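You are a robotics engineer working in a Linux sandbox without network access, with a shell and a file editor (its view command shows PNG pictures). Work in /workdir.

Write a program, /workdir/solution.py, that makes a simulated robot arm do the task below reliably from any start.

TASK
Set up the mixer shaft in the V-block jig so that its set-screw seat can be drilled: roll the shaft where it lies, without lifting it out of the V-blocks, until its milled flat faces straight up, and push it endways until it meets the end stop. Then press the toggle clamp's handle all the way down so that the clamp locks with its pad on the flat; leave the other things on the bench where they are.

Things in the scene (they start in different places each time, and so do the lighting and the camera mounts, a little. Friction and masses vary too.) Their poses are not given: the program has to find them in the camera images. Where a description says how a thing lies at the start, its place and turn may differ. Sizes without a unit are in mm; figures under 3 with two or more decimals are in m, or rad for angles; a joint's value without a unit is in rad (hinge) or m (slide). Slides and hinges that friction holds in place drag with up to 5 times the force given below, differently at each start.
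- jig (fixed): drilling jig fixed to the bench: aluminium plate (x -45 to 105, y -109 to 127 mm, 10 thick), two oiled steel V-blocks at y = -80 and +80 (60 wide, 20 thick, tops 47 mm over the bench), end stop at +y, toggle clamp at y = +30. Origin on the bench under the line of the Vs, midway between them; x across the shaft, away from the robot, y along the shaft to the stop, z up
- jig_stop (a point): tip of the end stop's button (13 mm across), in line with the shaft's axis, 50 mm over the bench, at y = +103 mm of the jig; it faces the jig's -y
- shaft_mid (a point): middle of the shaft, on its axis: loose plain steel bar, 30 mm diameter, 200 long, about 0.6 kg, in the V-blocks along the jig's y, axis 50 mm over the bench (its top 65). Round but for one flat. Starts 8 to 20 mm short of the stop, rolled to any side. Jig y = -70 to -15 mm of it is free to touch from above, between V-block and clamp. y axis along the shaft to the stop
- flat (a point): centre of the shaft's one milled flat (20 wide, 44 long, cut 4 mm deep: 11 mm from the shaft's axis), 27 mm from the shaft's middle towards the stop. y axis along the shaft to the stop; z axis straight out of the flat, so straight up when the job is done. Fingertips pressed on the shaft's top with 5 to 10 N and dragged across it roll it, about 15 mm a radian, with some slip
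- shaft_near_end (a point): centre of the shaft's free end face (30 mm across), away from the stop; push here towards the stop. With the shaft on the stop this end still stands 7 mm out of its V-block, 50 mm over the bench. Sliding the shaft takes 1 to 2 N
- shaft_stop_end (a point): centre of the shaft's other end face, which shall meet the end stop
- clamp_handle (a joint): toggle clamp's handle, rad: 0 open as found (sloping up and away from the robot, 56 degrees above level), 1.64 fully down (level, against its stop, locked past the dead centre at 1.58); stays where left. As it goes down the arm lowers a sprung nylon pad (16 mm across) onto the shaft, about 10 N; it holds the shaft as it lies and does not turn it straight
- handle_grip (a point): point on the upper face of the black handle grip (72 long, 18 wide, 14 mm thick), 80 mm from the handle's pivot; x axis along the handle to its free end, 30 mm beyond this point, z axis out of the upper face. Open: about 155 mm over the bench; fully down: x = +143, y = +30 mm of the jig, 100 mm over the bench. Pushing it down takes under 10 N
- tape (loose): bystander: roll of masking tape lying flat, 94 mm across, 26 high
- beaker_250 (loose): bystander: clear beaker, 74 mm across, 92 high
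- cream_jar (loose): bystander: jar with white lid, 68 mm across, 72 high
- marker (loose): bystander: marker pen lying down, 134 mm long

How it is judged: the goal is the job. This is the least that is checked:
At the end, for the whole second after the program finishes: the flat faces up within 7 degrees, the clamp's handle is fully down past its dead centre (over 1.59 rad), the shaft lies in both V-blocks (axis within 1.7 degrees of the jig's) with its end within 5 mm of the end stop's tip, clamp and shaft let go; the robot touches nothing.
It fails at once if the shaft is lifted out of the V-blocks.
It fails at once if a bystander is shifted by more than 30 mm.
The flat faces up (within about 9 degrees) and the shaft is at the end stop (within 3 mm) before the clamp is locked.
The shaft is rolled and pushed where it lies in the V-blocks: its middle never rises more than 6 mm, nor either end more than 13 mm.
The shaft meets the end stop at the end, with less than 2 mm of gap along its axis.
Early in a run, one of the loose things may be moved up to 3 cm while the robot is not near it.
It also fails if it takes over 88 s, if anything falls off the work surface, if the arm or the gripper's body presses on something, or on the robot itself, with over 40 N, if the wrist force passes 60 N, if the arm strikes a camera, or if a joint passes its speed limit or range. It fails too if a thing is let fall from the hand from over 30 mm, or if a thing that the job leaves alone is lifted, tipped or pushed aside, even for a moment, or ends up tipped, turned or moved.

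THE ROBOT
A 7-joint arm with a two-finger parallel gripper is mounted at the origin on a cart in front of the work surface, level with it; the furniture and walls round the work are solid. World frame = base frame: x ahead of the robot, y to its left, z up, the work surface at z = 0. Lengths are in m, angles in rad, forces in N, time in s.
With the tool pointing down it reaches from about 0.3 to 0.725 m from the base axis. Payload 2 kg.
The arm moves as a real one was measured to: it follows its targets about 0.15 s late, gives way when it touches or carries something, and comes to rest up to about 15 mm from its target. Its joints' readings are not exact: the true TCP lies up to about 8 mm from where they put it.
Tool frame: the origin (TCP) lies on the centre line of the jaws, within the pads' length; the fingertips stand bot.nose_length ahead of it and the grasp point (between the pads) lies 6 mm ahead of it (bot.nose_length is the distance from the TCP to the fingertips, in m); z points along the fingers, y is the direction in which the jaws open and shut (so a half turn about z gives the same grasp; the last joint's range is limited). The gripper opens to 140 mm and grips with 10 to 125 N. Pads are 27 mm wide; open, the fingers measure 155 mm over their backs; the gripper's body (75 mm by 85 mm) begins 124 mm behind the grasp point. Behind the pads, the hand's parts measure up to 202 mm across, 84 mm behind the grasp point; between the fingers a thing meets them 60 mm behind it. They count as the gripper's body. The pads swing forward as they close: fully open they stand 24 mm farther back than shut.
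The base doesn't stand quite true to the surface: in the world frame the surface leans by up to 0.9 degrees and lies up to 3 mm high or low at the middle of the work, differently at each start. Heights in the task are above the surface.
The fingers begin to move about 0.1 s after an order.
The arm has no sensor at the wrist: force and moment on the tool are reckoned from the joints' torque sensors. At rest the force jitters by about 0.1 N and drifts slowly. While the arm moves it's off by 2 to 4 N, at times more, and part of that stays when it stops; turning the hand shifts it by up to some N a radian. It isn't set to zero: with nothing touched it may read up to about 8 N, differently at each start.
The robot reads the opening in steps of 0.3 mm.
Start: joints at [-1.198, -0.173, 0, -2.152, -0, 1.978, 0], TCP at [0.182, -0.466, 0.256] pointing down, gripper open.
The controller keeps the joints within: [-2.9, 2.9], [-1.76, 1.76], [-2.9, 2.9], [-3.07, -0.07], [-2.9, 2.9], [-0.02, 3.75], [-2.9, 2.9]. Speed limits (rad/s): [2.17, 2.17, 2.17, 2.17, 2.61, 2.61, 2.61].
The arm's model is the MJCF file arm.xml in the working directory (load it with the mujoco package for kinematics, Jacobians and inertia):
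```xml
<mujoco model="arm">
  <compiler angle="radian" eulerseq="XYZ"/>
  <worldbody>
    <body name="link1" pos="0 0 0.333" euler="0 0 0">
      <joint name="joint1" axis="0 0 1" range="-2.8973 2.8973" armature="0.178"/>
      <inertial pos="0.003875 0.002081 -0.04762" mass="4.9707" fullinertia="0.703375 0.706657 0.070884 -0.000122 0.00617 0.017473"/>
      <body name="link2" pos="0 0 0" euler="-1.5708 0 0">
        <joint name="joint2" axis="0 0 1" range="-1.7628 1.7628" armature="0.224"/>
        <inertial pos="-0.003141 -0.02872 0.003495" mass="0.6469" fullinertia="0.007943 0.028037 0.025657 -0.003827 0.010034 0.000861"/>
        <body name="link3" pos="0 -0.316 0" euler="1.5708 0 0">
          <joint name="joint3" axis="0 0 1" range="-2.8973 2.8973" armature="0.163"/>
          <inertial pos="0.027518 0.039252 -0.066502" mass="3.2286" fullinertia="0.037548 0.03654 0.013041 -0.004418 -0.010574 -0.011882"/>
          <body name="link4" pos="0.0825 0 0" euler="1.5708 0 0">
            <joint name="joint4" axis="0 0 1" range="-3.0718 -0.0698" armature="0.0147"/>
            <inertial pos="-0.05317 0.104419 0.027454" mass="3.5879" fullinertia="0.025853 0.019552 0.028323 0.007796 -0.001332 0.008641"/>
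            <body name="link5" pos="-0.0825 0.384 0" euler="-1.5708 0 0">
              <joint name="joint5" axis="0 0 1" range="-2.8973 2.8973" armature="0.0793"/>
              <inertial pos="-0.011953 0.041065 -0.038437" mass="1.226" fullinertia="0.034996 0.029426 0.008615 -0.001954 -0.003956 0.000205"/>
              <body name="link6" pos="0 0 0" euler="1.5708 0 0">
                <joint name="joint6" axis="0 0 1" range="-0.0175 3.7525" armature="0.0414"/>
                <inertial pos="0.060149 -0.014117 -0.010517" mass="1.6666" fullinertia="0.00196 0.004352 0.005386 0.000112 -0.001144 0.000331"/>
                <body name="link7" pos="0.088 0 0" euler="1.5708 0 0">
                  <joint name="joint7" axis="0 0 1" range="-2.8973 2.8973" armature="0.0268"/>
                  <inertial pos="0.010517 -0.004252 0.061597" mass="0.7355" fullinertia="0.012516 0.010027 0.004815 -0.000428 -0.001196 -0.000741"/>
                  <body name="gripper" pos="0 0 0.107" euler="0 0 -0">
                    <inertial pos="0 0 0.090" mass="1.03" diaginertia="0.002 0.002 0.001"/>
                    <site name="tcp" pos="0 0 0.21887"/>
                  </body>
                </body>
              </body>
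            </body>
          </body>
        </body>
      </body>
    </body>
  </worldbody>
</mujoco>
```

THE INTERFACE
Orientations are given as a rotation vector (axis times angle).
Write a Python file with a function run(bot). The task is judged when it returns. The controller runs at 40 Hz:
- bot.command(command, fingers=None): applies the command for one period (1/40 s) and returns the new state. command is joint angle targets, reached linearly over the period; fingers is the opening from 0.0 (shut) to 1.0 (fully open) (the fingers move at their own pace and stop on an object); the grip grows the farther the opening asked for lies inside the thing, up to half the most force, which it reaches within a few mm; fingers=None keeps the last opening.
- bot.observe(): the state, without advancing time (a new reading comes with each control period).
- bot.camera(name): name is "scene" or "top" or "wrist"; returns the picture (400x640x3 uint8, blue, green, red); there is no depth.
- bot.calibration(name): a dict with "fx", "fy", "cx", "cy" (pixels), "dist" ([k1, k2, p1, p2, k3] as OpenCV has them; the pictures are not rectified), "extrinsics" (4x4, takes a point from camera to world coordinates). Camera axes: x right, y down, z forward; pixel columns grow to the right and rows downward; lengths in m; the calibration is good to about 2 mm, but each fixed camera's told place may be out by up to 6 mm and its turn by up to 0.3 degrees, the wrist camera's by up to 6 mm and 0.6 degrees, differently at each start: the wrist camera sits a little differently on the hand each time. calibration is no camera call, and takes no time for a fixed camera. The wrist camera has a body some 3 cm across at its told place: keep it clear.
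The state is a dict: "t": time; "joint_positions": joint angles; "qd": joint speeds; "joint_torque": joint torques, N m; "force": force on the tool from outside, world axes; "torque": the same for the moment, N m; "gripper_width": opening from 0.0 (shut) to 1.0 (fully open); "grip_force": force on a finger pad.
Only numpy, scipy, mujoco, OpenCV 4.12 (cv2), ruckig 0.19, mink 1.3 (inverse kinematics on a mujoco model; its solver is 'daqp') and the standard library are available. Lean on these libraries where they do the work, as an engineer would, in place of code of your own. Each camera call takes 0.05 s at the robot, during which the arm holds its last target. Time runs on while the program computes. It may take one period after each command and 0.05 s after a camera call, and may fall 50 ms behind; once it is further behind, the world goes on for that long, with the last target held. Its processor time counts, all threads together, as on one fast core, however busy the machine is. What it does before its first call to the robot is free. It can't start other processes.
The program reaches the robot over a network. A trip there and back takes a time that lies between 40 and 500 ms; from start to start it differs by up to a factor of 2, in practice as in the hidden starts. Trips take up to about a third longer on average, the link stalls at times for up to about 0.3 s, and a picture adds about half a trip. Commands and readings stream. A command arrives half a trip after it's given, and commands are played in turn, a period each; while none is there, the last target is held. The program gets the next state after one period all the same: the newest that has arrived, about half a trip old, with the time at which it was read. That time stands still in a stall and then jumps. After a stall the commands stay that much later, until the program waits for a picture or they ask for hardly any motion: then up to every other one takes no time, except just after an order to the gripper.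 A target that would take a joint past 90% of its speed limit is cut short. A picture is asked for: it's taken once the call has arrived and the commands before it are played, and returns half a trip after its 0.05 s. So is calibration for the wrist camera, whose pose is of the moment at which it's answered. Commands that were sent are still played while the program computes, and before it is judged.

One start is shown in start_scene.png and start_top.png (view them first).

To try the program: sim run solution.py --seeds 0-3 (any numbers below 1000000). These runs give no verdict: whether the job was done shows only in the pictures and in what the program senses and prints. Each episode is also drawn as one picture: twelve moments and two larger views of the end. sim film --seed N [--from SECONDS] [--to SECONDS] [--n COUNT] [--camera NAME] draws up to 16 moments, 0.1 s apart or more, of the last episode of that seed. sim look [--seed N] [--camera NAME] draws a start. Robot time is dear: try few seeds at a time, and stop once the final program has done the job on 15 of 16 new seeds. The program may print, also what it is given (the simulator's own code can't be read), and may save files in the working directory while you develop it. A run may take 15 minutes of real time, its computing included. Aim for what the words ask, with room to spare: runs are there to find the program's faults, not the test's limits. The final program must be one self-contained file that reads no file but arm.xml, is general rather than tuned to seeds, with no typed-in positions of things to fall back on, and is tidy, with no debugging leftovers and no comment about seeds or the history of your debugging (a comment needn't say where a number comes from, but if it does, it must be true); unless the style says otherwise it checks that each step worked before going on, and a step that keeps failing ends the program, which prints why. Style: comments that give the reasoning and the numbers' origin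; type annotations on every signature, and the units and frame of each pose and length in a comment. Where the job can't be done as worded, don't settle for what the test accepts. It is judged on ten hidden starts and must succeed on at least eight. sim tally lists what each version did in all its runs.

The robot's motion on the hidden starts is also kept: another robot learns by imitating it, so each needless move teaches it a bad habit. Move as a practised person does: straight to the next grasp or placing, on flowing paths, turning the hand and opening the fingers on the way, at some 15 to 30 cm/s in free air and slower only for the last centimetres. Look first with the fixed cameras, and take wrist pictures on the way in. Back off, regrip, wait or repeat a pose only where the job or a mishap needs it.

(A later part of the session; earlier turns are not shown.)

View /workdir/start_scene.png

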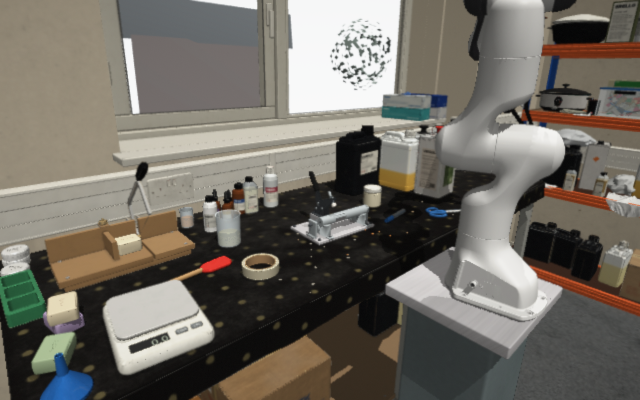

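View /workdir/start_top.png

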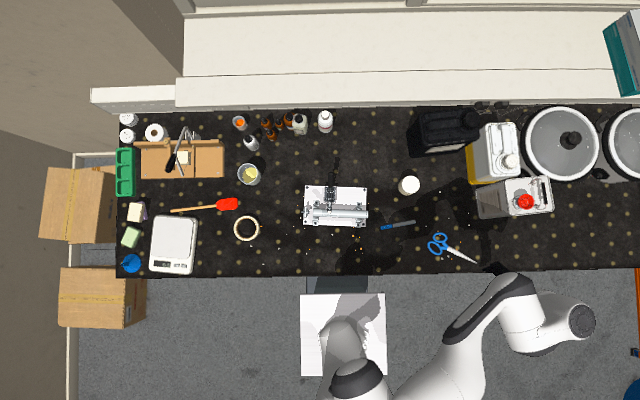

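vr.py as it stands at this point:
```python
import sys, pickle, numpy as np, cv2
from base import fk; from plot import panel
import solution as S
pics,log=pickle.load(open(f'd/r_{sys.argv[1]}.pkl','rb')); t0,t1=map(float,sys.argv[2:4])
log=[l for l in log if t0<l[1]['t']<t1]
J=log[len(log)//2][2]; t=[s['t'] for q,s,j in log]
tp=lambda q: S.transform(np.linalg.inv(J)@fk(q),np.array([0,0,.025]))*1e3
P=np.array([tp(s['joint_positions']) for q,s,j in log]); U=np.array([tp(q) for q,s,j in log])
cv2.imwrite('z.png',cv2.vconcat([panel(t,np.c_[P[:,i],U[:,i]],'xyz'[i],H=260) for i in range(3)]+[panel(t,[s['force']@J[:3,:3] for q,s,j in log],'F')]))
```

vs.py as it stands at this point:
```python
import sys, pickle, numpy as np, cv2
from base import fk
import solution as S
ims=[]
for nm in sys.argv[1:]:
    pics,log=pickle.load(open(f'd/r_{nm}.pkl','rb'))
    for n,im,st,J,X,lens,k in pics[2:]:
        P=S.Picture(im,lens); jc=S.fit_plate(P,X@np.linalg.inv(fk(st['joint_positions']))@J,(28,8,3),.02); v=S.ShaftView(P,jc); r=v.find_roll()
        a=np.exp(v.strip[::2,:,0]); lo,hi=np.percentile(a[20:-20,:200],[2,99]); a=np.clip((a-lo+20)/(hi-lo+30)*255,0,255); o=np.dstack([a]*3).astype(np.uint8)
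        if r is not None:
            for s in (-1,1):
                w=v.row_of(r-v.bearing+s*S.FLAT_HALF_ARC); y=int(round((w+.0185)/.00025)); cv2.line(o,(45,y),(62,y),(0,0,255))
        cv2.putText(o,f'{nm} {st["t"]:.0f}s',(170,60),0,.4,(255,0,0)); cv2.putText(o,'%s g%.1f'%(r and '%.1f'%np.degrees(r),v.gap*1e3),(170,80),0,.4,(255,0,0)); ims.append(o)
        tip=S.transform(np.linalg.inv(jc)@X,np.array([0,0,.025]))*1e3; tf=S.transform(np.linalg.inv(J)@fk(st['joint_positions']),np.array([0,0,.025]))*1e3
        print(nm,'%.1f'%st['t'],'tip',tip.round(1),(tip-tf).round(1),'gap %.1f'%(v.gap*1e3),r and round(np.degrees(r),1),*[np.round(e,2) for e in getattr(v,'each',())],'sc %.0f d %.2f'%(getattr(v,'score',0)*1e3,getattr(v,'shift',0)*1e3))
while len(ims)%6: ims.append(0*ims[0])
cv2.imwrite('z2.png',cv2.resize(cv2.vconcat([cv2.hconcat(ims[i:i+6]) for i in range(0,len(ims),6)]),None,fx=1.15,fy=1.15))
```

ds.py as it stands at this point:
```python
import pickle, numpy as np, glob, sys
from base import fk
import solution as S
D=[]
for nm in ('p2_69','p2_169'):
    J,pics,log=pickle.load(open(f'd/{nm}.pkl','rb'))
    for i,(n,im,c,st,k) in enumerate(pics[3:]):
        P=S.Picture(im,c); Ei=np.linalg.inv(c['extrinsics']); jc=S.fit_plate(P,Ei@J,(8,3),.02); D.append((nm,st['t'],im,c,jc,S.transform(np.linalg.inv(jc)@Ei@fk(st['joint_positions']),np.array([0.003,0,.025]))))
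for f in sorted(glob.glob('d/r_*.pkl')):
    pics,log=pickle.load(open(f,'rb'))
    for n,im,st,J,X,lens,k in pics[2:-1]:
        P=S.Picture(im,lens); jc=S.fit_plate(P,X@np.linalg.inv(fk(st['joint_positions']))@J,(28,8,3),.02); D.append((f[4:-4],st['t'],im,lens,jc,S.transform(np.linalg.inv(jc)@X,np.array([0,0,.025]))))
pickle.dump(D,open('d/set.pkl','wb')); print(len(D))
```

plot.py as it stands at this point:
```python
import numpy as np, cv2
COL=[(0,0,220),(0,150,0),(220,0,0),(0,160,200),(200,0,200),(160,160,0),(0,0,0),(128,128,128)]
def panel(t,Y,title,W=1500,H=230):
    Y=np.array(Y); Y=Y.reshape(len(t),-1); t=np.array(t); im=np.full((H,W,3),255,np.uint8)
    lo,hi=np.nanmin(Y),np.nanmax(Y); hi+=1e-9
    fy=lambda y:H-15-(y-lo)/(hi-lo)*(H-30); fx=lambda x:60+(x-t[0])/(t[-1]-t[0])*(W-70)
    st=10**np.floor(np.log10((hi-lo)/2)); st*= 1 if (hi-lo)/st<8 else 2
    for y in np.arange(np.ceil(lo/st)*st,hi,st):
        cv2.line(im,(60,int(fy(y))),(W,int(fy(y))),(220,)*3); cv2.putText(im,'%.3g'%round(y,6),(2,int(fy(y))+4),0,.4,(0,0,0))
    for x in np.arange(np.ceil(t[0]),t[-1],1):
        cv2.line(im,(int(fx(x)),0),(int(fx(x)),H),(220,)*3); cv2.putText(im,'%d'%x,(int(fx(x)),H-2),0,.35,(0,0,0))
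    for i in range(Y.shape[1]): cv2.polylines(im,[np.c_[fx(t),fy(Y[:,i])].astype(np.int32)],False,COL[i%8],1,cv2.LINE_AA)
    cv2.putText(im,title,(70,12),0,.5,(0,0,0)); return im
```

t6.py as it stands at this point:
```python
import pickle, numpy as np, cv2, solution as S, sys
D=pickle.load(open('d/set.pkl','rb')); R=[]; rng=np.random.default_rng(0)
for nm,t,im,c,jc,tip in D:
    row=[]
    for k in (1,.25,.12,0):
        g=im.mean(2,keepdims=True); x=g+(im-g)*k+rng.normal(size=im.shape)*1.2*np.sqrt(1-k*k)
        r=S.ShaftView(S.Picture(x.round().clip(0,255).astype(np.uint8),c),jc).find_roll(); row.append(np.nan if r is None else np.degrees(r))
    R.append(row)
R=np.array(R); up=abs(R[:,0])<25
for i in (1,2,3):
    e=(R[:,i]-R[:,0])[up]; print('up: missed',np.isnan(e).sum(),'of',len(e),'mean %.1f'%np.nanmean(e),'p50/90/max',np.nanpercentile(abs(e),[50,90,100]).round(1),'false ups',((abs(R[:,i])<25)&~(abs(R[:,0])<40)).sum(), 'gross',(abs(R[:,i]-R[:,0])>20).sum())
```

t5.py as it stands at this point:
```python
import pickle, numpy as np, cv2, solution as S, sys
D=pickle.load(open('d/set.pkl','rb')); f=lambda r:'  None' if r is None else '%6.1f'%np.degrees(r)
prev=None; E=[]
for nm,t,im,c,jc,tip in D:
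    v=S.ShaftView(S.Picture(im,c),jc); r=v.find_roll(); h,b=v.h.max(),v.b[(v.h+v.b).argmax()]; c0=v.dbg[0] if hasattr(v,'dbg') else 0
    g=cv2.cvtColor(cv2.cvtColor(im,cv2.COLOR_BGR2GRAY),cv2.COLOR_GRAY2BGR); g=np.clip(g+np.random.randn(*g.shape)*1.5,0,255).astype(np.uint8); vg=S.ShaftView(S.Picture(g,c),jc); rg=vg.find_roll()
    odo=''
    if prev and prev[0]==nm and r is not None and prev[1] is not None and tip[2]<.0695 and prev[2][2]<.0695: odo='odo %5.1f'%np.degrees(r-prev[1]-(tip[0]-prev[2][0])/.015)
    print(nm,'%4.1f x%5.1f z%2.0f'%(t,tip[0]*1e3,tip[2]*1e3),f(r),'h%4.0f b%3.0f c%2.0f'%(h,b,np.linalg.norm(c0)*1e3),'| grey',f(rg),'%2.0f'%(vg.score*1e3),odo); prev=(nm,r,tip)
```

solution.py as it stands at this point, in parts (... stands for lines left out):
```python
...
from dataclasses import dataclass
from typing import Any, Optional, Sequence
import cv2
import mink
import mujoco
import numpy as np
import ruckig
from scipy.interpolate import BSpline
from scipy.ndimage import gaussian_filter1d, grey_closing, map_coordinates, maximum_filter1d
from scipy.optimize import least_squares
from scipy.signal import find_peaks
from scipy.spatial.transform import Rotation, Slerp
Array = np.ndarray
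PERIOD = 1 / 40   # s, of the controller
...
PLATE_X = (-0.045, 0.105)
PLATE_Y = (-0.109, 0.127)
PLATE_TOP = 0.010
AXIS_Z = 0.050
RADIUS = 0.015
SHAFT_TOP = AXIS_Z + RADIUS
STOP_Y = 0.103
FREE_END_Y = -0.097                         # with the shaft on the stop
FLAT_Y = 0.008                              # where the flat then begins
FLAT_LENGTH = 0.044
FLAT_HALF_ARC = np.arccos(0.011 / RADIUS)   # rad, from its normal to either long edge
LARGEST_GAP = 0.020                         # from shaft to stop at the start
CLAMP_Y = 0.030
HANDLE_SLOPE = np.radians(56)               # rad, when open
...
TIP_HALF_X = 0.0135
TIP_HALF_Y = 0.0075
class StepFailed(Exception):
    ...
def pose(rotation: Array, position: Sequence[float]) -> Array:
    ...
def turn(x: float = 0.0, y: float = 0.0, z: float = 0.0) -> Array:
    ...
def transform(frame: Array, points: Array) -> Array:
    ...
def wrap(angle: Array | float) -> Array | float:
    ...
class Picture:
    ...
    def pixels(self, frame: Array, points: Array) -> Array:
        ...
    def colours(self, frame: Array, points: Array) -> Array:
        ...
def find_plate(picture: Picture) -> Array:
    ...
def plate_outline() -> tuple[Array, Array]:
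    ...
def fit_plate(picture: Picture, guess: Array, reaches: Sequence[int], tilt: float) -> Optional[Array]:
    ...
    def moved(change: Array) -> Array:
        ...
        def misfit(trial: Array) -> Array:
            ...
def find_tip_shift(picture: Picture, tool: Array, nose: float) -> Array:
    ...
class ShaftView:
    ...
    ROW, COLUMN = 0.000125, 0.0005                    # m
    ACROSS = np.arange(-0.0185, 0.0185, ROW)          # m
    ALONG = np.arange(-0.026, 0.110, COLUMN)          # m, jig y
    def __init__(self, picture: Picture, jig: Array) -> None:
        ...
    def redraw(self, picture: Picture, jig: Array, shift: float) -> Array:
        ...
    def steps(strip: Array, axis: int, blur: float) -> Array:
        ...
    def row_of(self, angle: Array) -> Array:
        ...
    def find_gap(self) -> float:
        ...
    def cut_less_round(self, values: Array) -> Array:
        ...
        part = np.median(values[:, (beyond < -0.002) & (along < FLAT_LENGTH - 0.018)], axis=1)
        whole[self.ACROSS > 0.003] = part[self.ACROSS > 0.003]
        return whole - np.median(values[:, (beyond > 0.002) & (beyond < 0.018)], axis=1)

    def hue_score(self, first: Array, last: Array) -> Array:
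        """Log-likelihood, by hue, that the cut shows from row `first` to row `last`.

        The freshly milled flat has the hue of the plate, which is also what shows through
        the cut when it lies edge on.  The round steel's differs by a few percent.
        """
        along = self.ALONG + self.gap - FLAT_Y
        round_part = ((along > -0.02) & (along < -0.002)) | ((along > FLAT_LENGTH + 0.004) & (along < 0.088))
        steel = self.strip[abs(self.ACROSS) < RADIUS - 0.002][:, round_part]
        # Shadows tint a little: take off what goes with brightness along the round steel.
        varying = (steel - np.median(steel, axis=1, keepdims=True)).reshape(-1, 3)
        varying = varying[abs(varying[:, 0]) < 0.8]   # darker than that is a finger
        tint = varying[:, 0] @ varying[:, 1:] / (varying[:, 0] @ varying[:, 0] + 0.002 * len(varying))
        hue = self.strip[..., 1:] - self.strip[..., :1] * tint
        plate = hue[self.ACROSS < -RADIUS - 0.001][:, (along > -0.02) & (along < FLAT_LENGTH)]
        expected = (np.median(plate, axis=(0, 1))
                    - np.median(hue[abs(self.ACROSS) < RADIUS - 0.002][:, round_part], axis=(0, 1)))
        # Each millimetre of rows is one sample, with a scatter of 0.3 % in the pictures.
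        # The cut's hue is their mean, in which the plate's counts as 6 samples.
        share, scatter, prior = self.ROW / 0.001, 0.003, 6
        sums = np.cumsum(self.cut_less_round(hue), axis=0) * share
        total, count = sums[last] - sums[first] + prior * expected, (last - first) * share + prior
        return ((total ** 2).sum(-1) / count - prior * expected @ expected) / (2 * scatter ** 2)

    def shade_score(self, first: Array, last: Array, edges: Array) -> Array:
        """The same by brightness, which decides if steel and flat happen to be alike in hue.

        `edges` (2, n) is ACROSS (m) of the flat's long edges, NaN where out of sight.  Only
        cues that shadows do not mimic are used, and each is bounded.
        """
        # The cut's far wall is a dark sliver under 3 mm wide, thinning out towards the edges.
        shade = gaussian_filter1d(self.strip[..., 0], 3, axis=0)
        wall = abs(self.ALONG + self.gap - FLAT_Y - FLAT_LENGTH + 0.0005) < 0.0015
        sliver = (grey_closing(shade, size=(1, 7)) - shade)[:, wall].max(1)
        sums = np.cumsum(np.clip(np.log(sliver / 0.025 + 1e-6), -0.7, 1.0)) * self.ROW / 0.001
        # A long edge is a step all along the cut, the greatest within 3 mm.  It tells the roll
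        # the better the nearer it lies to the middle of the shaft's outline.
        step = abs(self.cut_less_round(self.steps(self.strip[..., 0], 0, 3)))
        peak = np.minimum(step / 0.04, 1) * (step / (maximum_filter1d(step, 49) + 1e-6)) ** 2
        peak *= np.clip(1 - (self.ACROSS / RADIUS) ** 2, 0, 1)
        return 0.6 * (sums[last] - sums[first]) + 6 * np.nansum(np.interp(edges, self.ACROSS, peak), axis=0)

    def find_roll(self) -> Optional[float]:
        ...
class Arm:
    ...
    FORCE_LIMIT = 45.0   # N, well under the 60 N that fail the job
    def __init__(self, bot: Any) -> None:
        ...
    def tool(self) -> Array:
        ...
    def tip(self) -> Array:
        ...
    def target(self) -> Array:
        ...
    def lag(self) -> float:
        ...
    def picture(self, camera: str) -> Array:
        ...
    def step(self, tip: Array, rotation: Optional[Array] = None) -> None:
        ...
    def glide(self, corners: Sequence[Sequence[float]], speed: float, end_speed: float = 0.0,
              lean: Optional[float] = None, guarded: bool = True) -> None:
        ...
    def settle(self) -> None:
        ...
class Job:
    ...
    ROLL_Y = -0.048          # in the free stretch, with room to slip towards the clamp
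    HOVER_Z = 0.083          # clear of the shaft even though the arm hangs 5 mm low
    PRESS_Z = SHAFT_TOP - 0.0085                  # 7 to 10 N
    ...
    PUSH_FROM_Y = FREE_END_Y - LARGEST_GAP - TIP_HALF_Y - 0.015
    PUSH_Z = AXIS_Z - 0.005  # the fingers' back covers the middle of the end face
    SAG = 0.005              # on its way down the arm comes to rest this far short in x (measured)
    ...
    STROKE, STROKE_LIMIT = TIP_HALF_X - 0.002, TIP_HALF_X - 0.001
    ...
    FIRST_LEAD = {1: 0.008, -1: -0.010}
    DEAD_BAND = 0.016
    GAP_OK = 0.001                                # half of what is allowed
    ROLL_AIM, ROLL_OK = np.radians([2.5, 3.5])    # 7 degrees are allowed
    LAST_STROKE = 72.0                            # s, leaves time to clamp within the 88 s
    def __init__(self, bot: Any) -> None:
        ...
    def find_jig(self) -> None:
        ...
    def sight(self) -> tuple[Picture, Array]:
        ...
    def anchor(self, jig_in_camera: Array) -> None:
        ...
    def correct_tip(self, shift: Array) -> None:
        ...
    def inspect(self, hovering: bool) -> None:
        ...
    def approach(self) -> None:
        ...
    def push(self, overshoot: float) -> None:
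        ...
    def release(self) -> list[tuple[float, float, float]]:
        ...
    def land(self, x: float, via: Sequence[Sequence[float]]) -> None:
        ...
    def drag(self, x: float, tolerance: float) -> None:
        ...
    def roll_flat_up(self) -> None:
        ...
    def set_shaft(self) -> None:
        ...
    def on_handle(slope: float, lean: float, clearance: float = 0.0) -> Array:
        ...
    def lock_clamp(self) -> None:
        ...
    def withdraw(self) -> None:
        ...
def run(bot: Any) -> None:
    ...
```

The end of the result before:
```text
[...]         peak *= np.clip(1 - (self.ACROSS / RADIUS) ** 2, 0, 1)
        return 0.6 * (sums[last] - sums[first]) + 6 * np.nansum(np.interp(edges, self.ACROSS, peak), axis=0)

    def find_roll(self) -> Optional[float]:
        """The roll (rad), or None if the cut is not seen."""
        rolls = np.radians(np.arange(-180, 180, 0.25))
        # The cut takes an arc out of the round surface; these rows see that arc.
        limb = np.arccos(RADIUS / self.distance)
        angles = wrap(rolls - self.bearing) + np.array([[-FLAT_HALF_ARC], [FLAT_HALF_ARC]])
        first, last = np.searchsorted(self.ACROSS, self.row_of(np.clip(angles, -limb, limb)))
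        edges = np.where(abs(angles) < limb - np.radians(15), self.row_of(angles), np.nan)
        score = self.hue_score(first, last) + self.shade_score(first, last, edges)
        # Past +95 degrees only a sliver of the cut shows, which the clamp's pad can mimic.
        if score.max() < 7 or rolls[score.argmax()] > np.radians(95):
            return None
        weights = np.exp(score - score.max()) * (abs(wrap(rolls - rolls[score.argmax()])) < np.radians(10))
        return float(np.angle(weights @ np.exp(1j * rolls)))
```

```bash
cd /workdir; cat solution.py devtail.py | sed 's/^AFTER=True/AFTER=False/' > dev.py; sim run dev.py --seeds 103 | tail -22; n=$(ls -t d | head -1 | sed 's/r_//;s/.pkl//'); python vr.py $n 16 45; python vs.py $n | cut -c1-80
```

View /workdir/z.png

View /workdir/z2.png

```text
      8.3 s: gap -0.3 mm, flat not in sight
     12.1 s: gap -0.4 mm, flat not in sight
     16.0 s: gap -0.2 mm, flat at +59.2 degrees
     20.0 s: gap -0.2 mm, flat at +11.4 degrees
     21.0 s: gap -0.3 mm, flat at +2.4 degrees
     22.4 s: gap -0.3 mm, flat at +18.3 degrees
     26.5 s: gap -0.2 mm, flat at +13.5 degrees
     28.1 s: gap -0.2 mm, flat at -18.3 degrees
     30.6 s: gap 0.1 mm, flat at +2.0 degrees
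     32.0 s: gap -0.1 mm, flat at +11.0 degrees
     37.1 s: gap -0.1 mm, flat at -7.8 degrees
     41.2 s: gap 0.1 mm, flat at +6.7 degrees
     45.6 s: gap -0.0 mm, flat at +0.8 degrees
     47.1 s: gap -0.1 mm, flat at +8.1 degrees
     53.1 s: gap -0.0 mm, flat at +3.6 degrees
     54.0 s: gap -0.1 mm, flat at -8.9 degrees
     57.6 s: gap -0.0 mm, flat at -10.0 degrees
     59.0 s: gap 0.4 mm, flat at +35.7 degrees
    stopped: the strokes do not bring the flat to the top
    end 60.175 lag 0.39170000000000404 jig [0.433 0.097 0.   ] 12.0
seed 103 drawn, picture: /workdir/pics/film_24_103.png
1 run
1110 8.3 tip [ -5.5 -53.   81.2] [-0.9 -2.5 -1.6] gap -0.3 None sc 0 d 0.00
1110 12.1 tip [-10.7 -50.   65.5] [-0.  -0.4  0.6] gap -0.4 None sc 0 d 0.00
1110 16.0 tip [-10.7 -52.8  65.1] [-0.  -0.7  0.3] gap -0.2 59.2 sc 0 d 0.00
1110 20.0 tip [ -6.2 -52.6  65.1] [ 0.3 -0.7  0.3] gap -0.2 11.4 sc 0 d 0.00
1110 21.0 tip [ -9.2 -52.4  65.3] [-0.  -0.6  0.5] gap -0.3 2.4 sc 0 d 0.00
1110 22.4 tip [ -2.1 -53.3  78. ] [-0.1 -0.3 -0.1] gap -0.3 18.3 sc 0 d 0.00
1110 26.5 tip [ -2.7 -52.2  65.1] [ 0.4 -0.4  0.4] gap -0.2 13.5 sc 0 d 0.00
1110 28.1 tip [ -6.2 -52.2  65. ] [ 0.2 -0.5  0.4] gap -0.2 -18.3 sc 0 d 0.00
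1110 30.6 tip [ -2.1 -52.6  64.9] [-0.2 -0.3  0. ] gap 0.1 2.0 sc 0 d 0.00
1110 32.0 tip [  5.4 -53.5  78. ] [ 0.1 -0.   0.1] gap -0.1 11.0 sc 0 d 0.00
1110 37.1 tip [ -1.9 -52.3  65. ] [ 0.4 -0.5  0.5] gap -0.1 -7.8 sc 0 d 0.00
1110 41.2 tip [ -0.7 -52.4  64.9] [-0.3 -0.4  0. ] gap 0.1 6.7 sc 0 d 0.00
1110 45.6 tip [ -1.2 -52.3  65. ] [ 0.3 -0.5  0.4] gap -0.0 0.8 sc 0 d 0.00
1110 47.1 tip [  5.4 -53.   78.2] [-0.   0.1 -0.1] gap -0.1 8.1 sc 0 d 0.00
1110 53.1 tip [ -1.4 -52.5  65. ] [ 0.4 -0.6  0.5] gap -0.0 3.6 sc 0 d 0.00
1110 54.0 tip [ -2.4 -52.2  65.2] [ 0.3 -0.4  0.6] gap -0.1 -8.9 sc 0 d 0.00
1110 57.6 tip [ -0.9 -52.4  65.1] [-0.3 -0.3  0.3] gap -0.0 -10.0 sc 0 d 0.00
1110 59.0 tip [  1.7 -52.9  64.8] [-0.2 -0.5 -0. ] gap 0.4 35.7 sc 0 d 0.00
```

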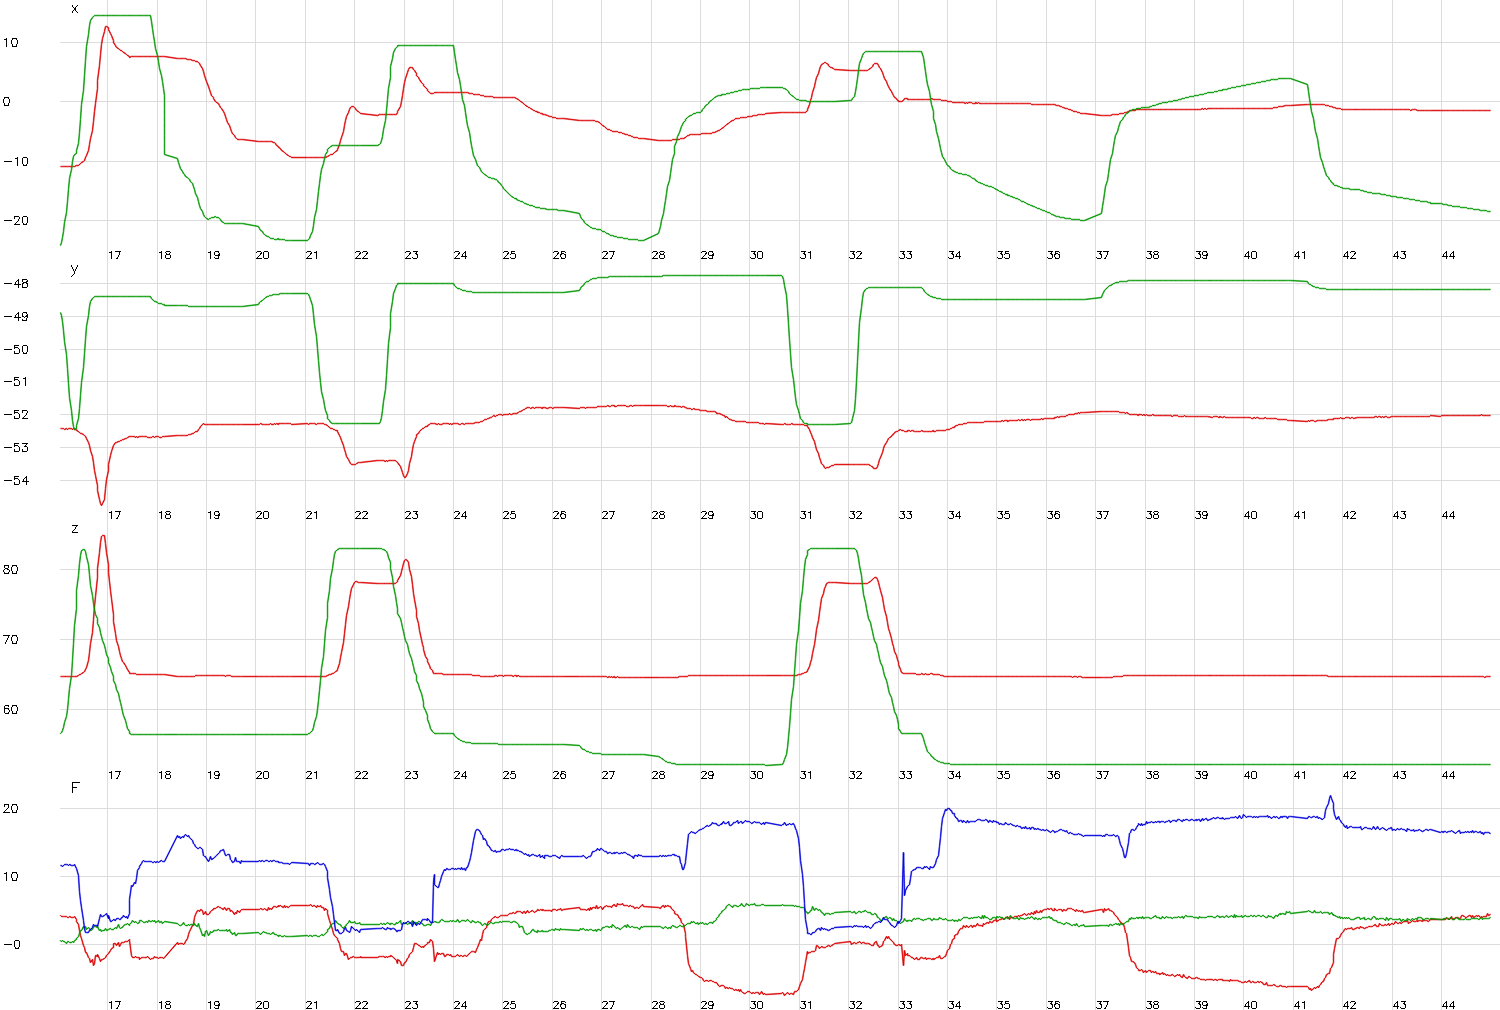

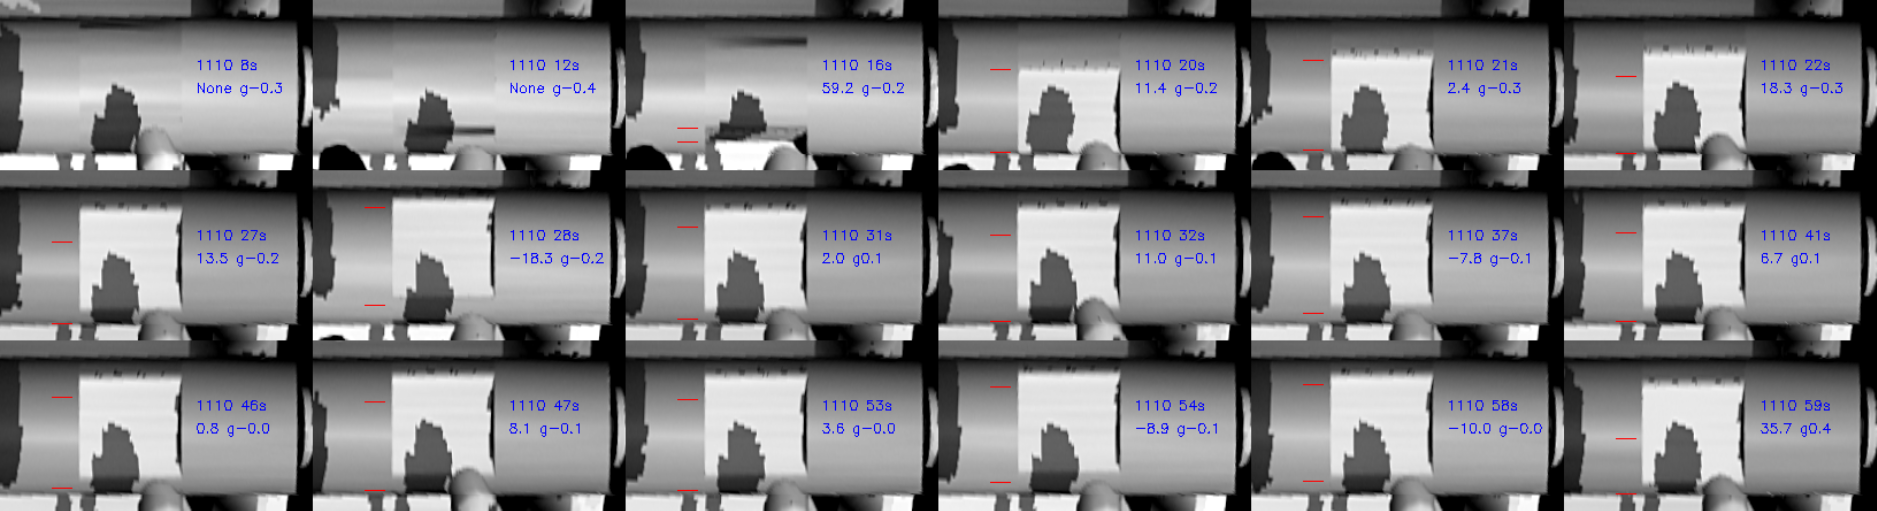

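```bash
cd /workdir; python ds.py; cat > t7.py <<'E'
import pickle, numpy as np, cv2, solution as S
from scipy.ndimage import *
from plot import panel
D=pickle.load(open('d/set.pkl','rb')); ims=[]
for nm,t in [('1110',20),('1110',22.4),('1110',28.1),('1110',59)]:
    d=min((d for d in D if d[0]==nm),key=lambda d:abs(d[1]-t)); v=S.ShaftView(S.Picture(d[2],d[3]),d[4]); s=v.strip[::2,30:186]
    a=np.dstack([np.exp(s[...,0])-10]*3)
    h=gaussian_filter(s[...,1:],(2,1.5,0)); h=h-np.median(h[20:-20,:30],axis=(0,1)); h=np.clip(128+np.dstack([-h[...,0]-h[...,1]/2,h[...,1],h[...,0]-h[...,1]/2])*3000,0,255)
    o=cv2.resize(cv2.hconcat([a,h]).astype(np.uint8),(630,300))
    ims.append(cv2.hconcat([o,panel(v.ACROSS*1e3,v.cut_less_round(v.strip[...,1:]),'dhue',W=640,H=300),panel(v.ACROSS*1e3,np.c_[np.exp(v.strip[:,75:85,0].mean(1))-10,np.exp(v.strip[:,50:60,0].mean(1))-10],'grey',W=640,H=300)]))
    print(d[2][195:250:5,410])
cv2.imwrite('z.png',cv2.vconcat(ims))
E
python t7.py | head -12
```

View /workdir/z.png

```text
136
[[221 219 214]
 [225 223 218]
 [149 148 142]
 [148 146 140]
 [151 148 143]
 [117 116 112]
 [145 146 142]
 [160 162 157]
 [172 172 169]
 [185 186 182]
 [200 201 197]]
[[146 144 139]
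```

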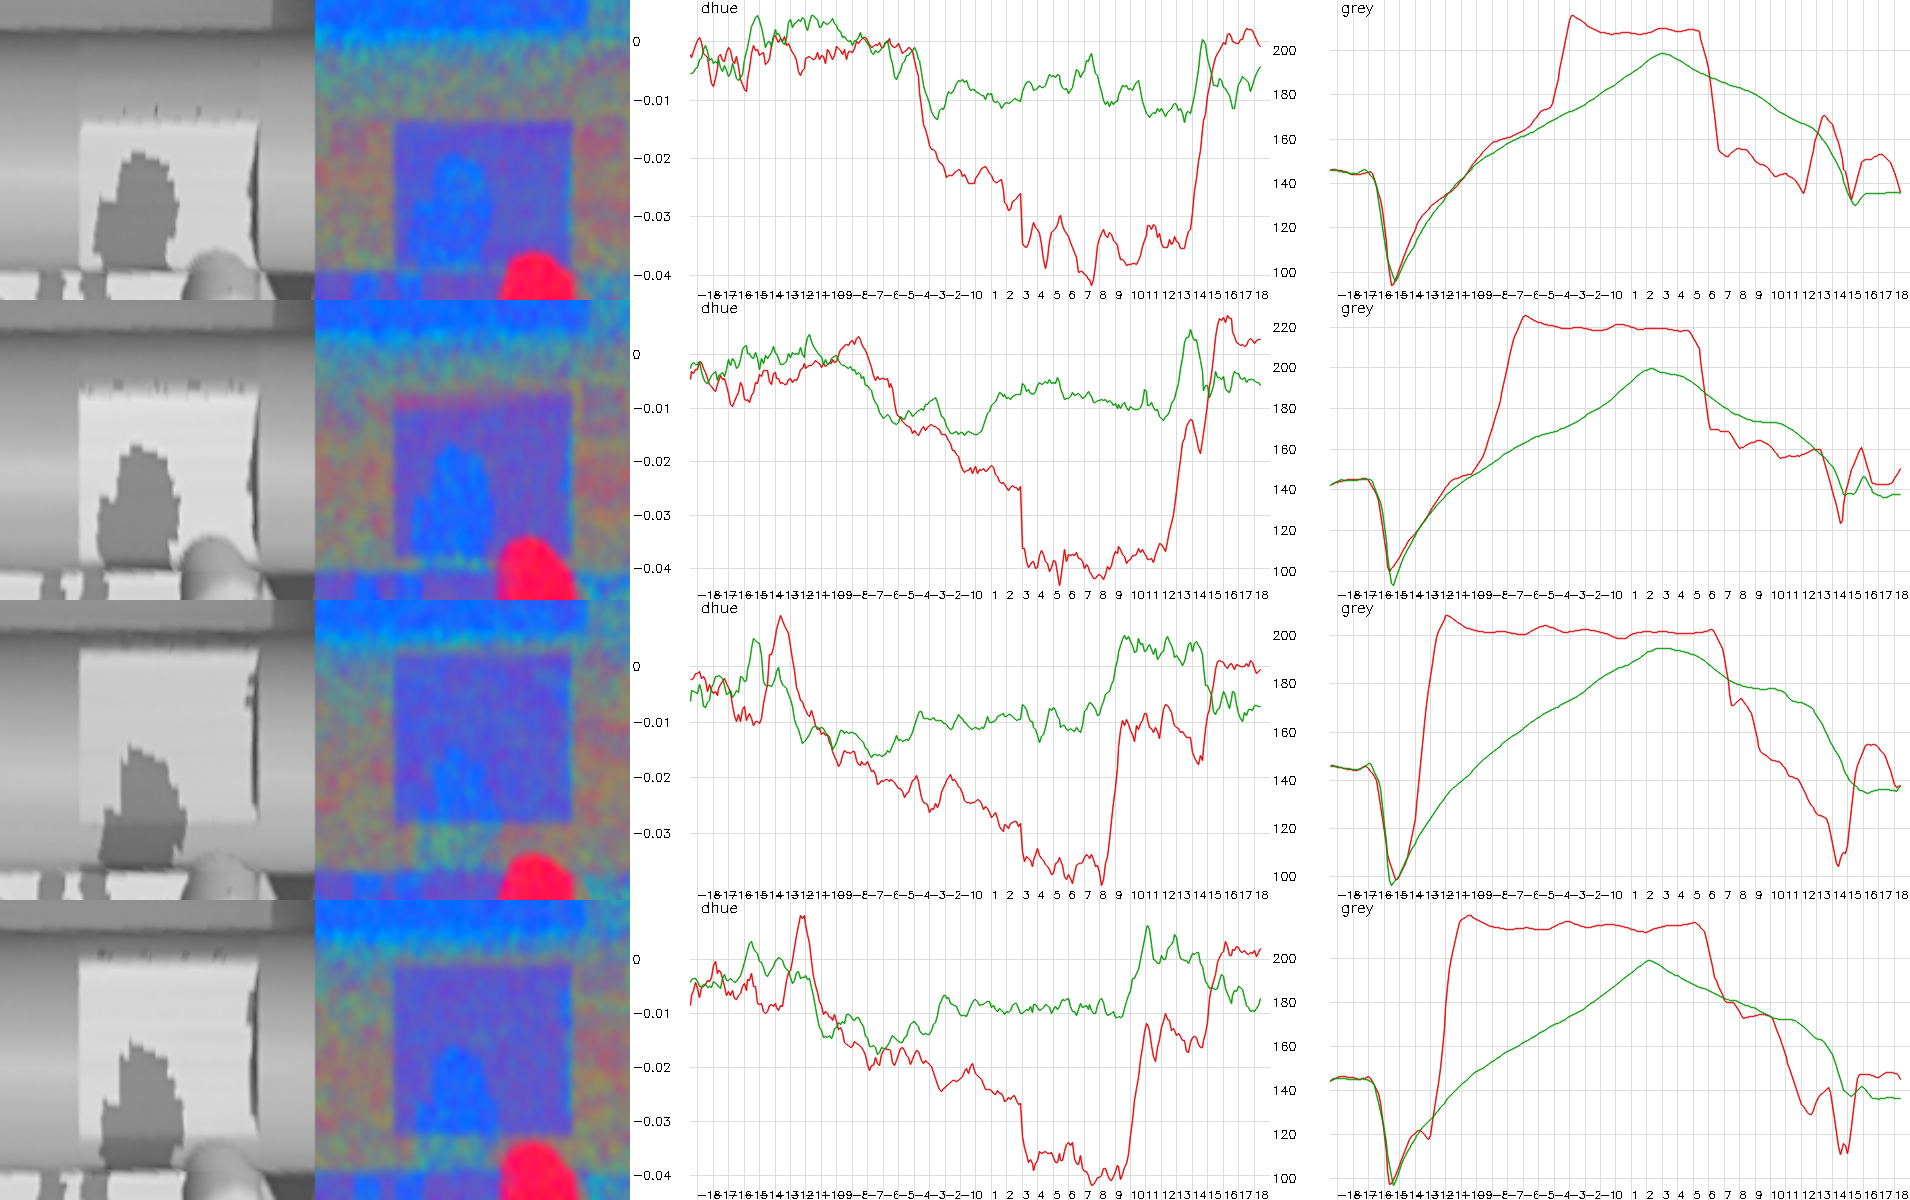

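```bash
cd /workdir; cat > t8.py <<'E'
import pickle, numpy as np, cv2, solution as S
from solution import *
D=pickle.load(open('d/set.pkl','rb'))
V=[S.ShaftView(S.Picture(d[2],d[3]),d[4]) for d in D]
def tint(v,mode):
    along=v.ALONG+v.gap-FLAT_Y; rp=((along>-.02)&(along<-.002))|((along>.048)&(along<.088)); rows=abs(v.ACROSS)<RADIUS-.001
    st=v.strip[rows][:,rp]; P=[]
    if 'w' in mode: P.append(st-np.median(st,axis=1,keepdims=True))
    if 'g' in mode: P.append(st-np.median(st,axis=(0,1)))
    if 'c' in mode: x=v.strip[rows][:,(along>.002)&(along<.026)]; P.append(x-np.median(x,axis=1,keepdims=True))
    x=np.concatenate([p.reshape(-1,3) for p in P]); x=x[(abs(x[:,0])<.8)&(np.linalg.norm(x[:,1:],axis=1)<.08)]
    return x[:,0]@x[:,1:]/(x[:,0]@x[:,0]+.0005*len(x)),rp
def est(v,mode,rel,edge):
    t,rp=tint(v,mode); along=v.ALONG+v.gap-FLAT_Y; hue=v.strip[...,1:]-v.strip[...,:1]*t
    ex=np.median(hue[v.ACROSS<-.016][:,(along>-.02)&(along<.044)],axis=(0,1))-np.median(hue[abs(v.ACROSS)<.013][:,rp],axis=(0,1))
    rolls=np.radians(np.arange(-180,180,.25)); limb=np.arccos(RADIUS/v.distance); ang=wrap(rolls-v.bearing)+np.array([[-1],[1]])*FLAT_HALF_ARC
    f,l=np.searchsorted(v.ACROSS,v.row_of(np.clip(ang,-limb,limb))); ed=np.where(abs(ang)<limb-np.radians(15),v.row_of(ang),np.nan)
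    d=v.cut_less_round(hue); sums=np.cumsum(d,0)/8; sc=np.hypot(.003,rel*np.linalg.norm(ex))
    tot,cnt=sums[l]-sums[f]+6*ex,(l-f)/8+6; h=((tot**2).sum(-1)/cnt-6*ex@ex)/2/sc**2
    if edge:
        stp=v.cut_less_round(v.steps(hue,0,5))@ex/np.linalg.norm(ex)
        h=h+edge*np.nansum(np.clip(np.interp(ed,v.ACROSS,stp)*[[1],[-1]],0,None),0)*np.linalg.norm(ex)/sc**2
    s=h+v.shade_score(f,l,ed); k=s.argmax()
    if s.max()<7 or rolls[k]>1.66: return np.nan,np.nan
    w=np.exp(s-s.max())*(abs(wrap(rolls-rolls[k]))<.17); c=tot[k]/cnt[k]; m=np.zeros_like(d); m[f[k]:l[k]]=c; ins=abs(v.ACROSS)<.0145
    return np.degrees(np.angle(w@np.exp(1j*rolls))),np.sqrt(((d-m)[ins]**2).sum(1).mean())/np.linalg.norm(c)
names=np.array([d[0] for d in D]); T=np.array([d[1] for d in D]); X=np.array([d[5] for d in D])
pair=(names[1:]==names[:-1])&(X[1:,2]<.0695)&(X[:-1,2]<.0695)&(np.diff(T)<2.9)
lift=(names[1:]==names[:-1])&(X[1:,2]>.075)&(X[:-1,2]<.0695)
for cfg in [('w',0,0),('g',0,0),('wc',0,0),('gc',0,0),('gc',.15,0),('gc',.15,1),('gc',.15,3),('gc',0,3),('wc',.15,3)]:
    R=np.array([est(v,*cfg) for v in V]); r=R[:,0]; up=abs(r)<40
    e=(np.diff(r)-np.degrees(np.diff(X[:,0])/.015))[pair&up[1:]&up[:-1]]
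    print(cfg,'resid p50/90/max',np.nanpercentile(R[up,1],[50,90,100]).round(2),'odo rms %.2f max %.1f'%(e.std(),abs(e).max()),'lift max %.1f'%np.nanmax(abs(np.diff(r)[lift])),'none',np.isnan(r).sum()); print('   ',r[names=='1110'].round(0))
E
python t8.py
```

```text
('w', 0, 0) resid p50/90/max [0.16 0.3  0.35] odo rms 6.58 max 27.3 lift max 8.4 none 31
    [42. nan 49. 12. 28. 21. 35. 10. 35. 32. 29. 26. 27. 18. 23. 12. 15.]
('g', 0, 0) resid p50/90/max [0.15 0.2  0.24] odo rms 0.88 max 2.2 lift max 0.7 none 31
    [ nan  nan  61.  11.  -1.  -0. -14. -28. -14. -14. -20. -17. -17. -17.
 -19. -23. -19.]
('wc', 0, 0) resid p50/90/max [0.15 0.2  0.22] odo rms 0.97 max 3.0 lift max 1.3 none 32
    [ nan  nan  61.  11.  -1.  -0. -14. -28. -15. -14. -19. -17. -17. -17.
 -18. -22. -19.]
('gc', 0, 0) resid p50/90/max [0.15 0.19 0.22] odo rms 0.89 max 2.5 lift max 0.8 none 31
    [ nan  nan  61.  11.  -1.  -0. -14. -28. -15. -14. -20. -17. -17. -17.
 -19. -23. -19.]
('gc', 0.15, 0) resid p50/90/max [0.15 0.2  0.24] odo rms 1.04 max 2.7 lift max 1.0 none 33
    [ nan  nan  61.  11.  -1.  -1. -15. -28. -15. -14. -20. -17. -17. -17.
 -19. -23. -19.]
('gc', 0.15, 1) resid p50/90/max [0.15 0.19 0.24] odo rms 0.99 max 2.5 lift max 0.9 none 24
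    [ nan  94.  61.  10.  -1.  -1. -15. -28. -14. -14. -19. -16. -17. -17.
 -18. -22. -19.]
('gc', 0.15, 3) resid p50/90/max [0.15 0.2  0.24] odo rms 1.22 max 3.0 lift max 1.1 none 22
    [ nan  94.  61.  10.  -1.  -1. -14. -28. -14. -13. -19. -16. -16. -17.
 -18. -22. -19.]
('gc', 0, 3) resid p50/90/max [0.15 0.2  0.24] odo rms 1.24 max 3.2 lift max 0.9 none 21
    [ nan  94.  61.  10.  -1.  -1. -14. -28. -14. -13. -19. -16. -16. -17.
 -18. -22. -19.]
('wc', 0.15, 3) resid p50/90/max [0.15 0.2  0.24] odo rms 1.27 max 3.2 lift max 1.0 none 23
    [  nan -133.   61.   10.   -1.   -1.  -14.  -27.  -14.  -13.  -19.  -16.
  -16.  -17.  -18.  -22.  -19.]
```

```bash
cd /workdir; python - <<'E'
s=open('part1.py').read()
i=s.index("        round_part = ((along"); j=s.index("        # Each millimetre of rows")
s=s[:i]+'''        rows = self.strip[abs(self.ACROSS) < RADIUS - 0.001]
        steel = rows[:, ((along > -0.02) & (along < -0.002)) | ((along > 0.048) & (along < 0.088))]
        cut = rows[:, (along > 0.002) & (along < FLAT_LENGTH - 0.018)]
        plate = self.strip[self.ACROSS < -RADIUS - 0.001][:, (along > -0.02) & (along < FLAT_LENGTH)]
        # The lamps are coloured, so hue drifts with brightness.  Learn that tint where the
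        # metal is the same, over the round steel and along each row of the cut, and take it off.
        varying = np.concatenate([(steel - np.median(steel, axis=(0, 1))).reshape(-1, 3),
                                  (cut - np.median(cut, axis=1, keepdims=True)).reshape(-1, 3)])
        metal = (abs(varying[:, 0]) < 0.8) & (np.linalg.norm(varying[:, 1:], axis=1) < 0.08)
        shade, drift = varying[metal, 0], varying[metal, 1:]   # without the fingers and the pad
        tint = shade @ drift / (shade @ shade + 0.0005 * len(shade))
        hue, plate, steel = (part[..., 1:] - part[..., :1] * tint for part in (self.strip, plate, steel))
        expected = np.median(plate, axis=(0, 1)) - np.median(steel, axis=(0, 1))
'''+s[j:]
s=s.replace('''        The freshly milled flat has the hue of the plate, which is also what shows through
        the cut when it lies edge on.  The round steel's differs by a few percent.''','''        In the pictures the milled flat has the hue of the plate, which is also what shows
        through the cut when it lies edge on.  The round steel's differs by a few percent.''')
s=s.replace("Only\n        cues that shadows do not mimic are used","Only\n        cues that shadows rarely mimic are used")
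open('part1.py','w').write(s)
E
cat part1.py part2.py > solution.py; python t6.py; python t5.py 2>/dev/null | head -1; sim run solution.py --seeds 103-107
```

```text
up: missed 0 of 61 mean 0.0 p50/90/max [ 0.5  1.8 17.6] false ups 0 gross 0
up: missed 0 of 61 mean -0.6 p50/90/max [1.1 2.8 4.9] false ups 0 gross 0
up: missed 0 of 61 mean -0.7 p50/90/max [ 1.2  3.8 14.3] false ups 0 gross 0
seed 103: ran (29.34 s, 0.24 s of it while the program computed)
  peaks (forces smoothed over 0.04 s; joint_speed as a share of its limit): {'wrist_N': 19.34, 'joint_speed': 0.33}
  printed:
      8.4 s: gap -0.3 mm, flat not in sight
     12.3 s: gap -0.3 mm, flat not in sight
     16.2 s: gap -0.3 mm, flat at +60.8 degrees
     20.3 s: gap -0.2 mm, flat at +8.3 degrees
     21.3 s: gap -0.3 mm, flat at -0.3 degrees
     22.7 s: gap -0.2 mm, flat at +0.5 degrees
     26.6 s: handle -2.2 mm from level under 21 N
    done: the shaft is on the stop with its flat up and the clamp is locked
seed 104: ran (25.92 s, 0.38 s of it while the program computed)
  peaks (forces smoothed over 0.04 s; joint_speed as a share of its limit): {'wrist_N': 19.32, 'joint_speed': 0.33}
  printed:
      8.2 s: gap -0.0 mm, flat not in sight
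     12.3 s: gap 0.3 mm, flat not in sight
     16.7 s: gap 0.2 mm, flat at +10.6 degrees
     17.8 s: gap 0.2 mm, flat at +0.0 degrees
     19.2 s: gap 0.0 mm, flat at -0.5 degrees
     23.2 s: handle -2.6 mm from level under 21 N
    done: the shaft is on the stop with its flat up and the clamp is locked
seed 105: ran (28.33 s, 0.33 s of it while the program computed)
  peaks (forces smoothed over 0.04 s; joint_speed as a share of its limit): {'wrist_N': 17.69, 'joint_speed': 0.35}
  printed:
      9.0 s: gap -0.2 mm, flat not in sight
     13.6 s: gap -0.1 mm, flat at +64.0 degrees
     18.2 s: gap -0.2 mm, flat at +20.0 degrees
     20.0 s: gap -0.3 mm, flat at +0.4 degrees
     21.5 s: gap -0.3 mm, flat at -0.4 degrees
     25.6 s: handle -3.0 mm from level under 18 N
    done: the shaft is on the stop with its flat up and the clamp is locked
seed 106: ran (27.42 s, 0.33 s of it while the program computed)
  peaks (forces smoothed over 0.04 s; joint_speed as a share of its limit): {'wrist_N': 20.43, 'joint_speed': 0.3}
  printed:
      8.7 s: gap -0.4 mm, flat at +94.8 degrees
     13.3 s: gap -0.0 mm, flat at +24.8 degrees
     18.1 s: gap -0.1 mm, flat at +3.6 degrees
     19.1 s: gap 0.0 mm, flat at -0.0 degrees
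     20.7 s: gap -0.2 mm, flat at +0.8 degrees
     24.6 s: handle -1.5 mm from level under 21 N
    done: the shaft is on the stop with its flat up and the clamp is locked
seed 107: ran (20.4 s, 0.17 s of it while the program computed)
  peaks (forces smoothed over 0.04 s; joint_speed as a share of its limit): {'wrist_N': 16.95, 'joint_speed': 0.29}
  printed:
      8.3 s: gap 0.0 mm, flat at -68.8 degrees
     11.5 s: gap -0.2 mm, flat at -19.1 degrees
     12.6 s: gap -0.0 mm, flat at +1.2 degrees
     13.8 s: gap -0.0 mm, flat at +0.7 degrees
     17.7 s: handle -3.2 mm from level under 18 N
    done: the shaft is on the stop with its flat up and the clamp is locked
seed 103 drawn, picture: /workdir/pics/film_29_103.png
seed 104 drawn, picture: /workdir/pics/film_29_104.png
seed 105 drawn, picture: /workdir/pics/film_29_105.png
seed 106 drawn, picture: /workdir/pics/film_29_106.png
seed 107 drawn, picture: /workdir/pics/film_29_107.png
5 run
```

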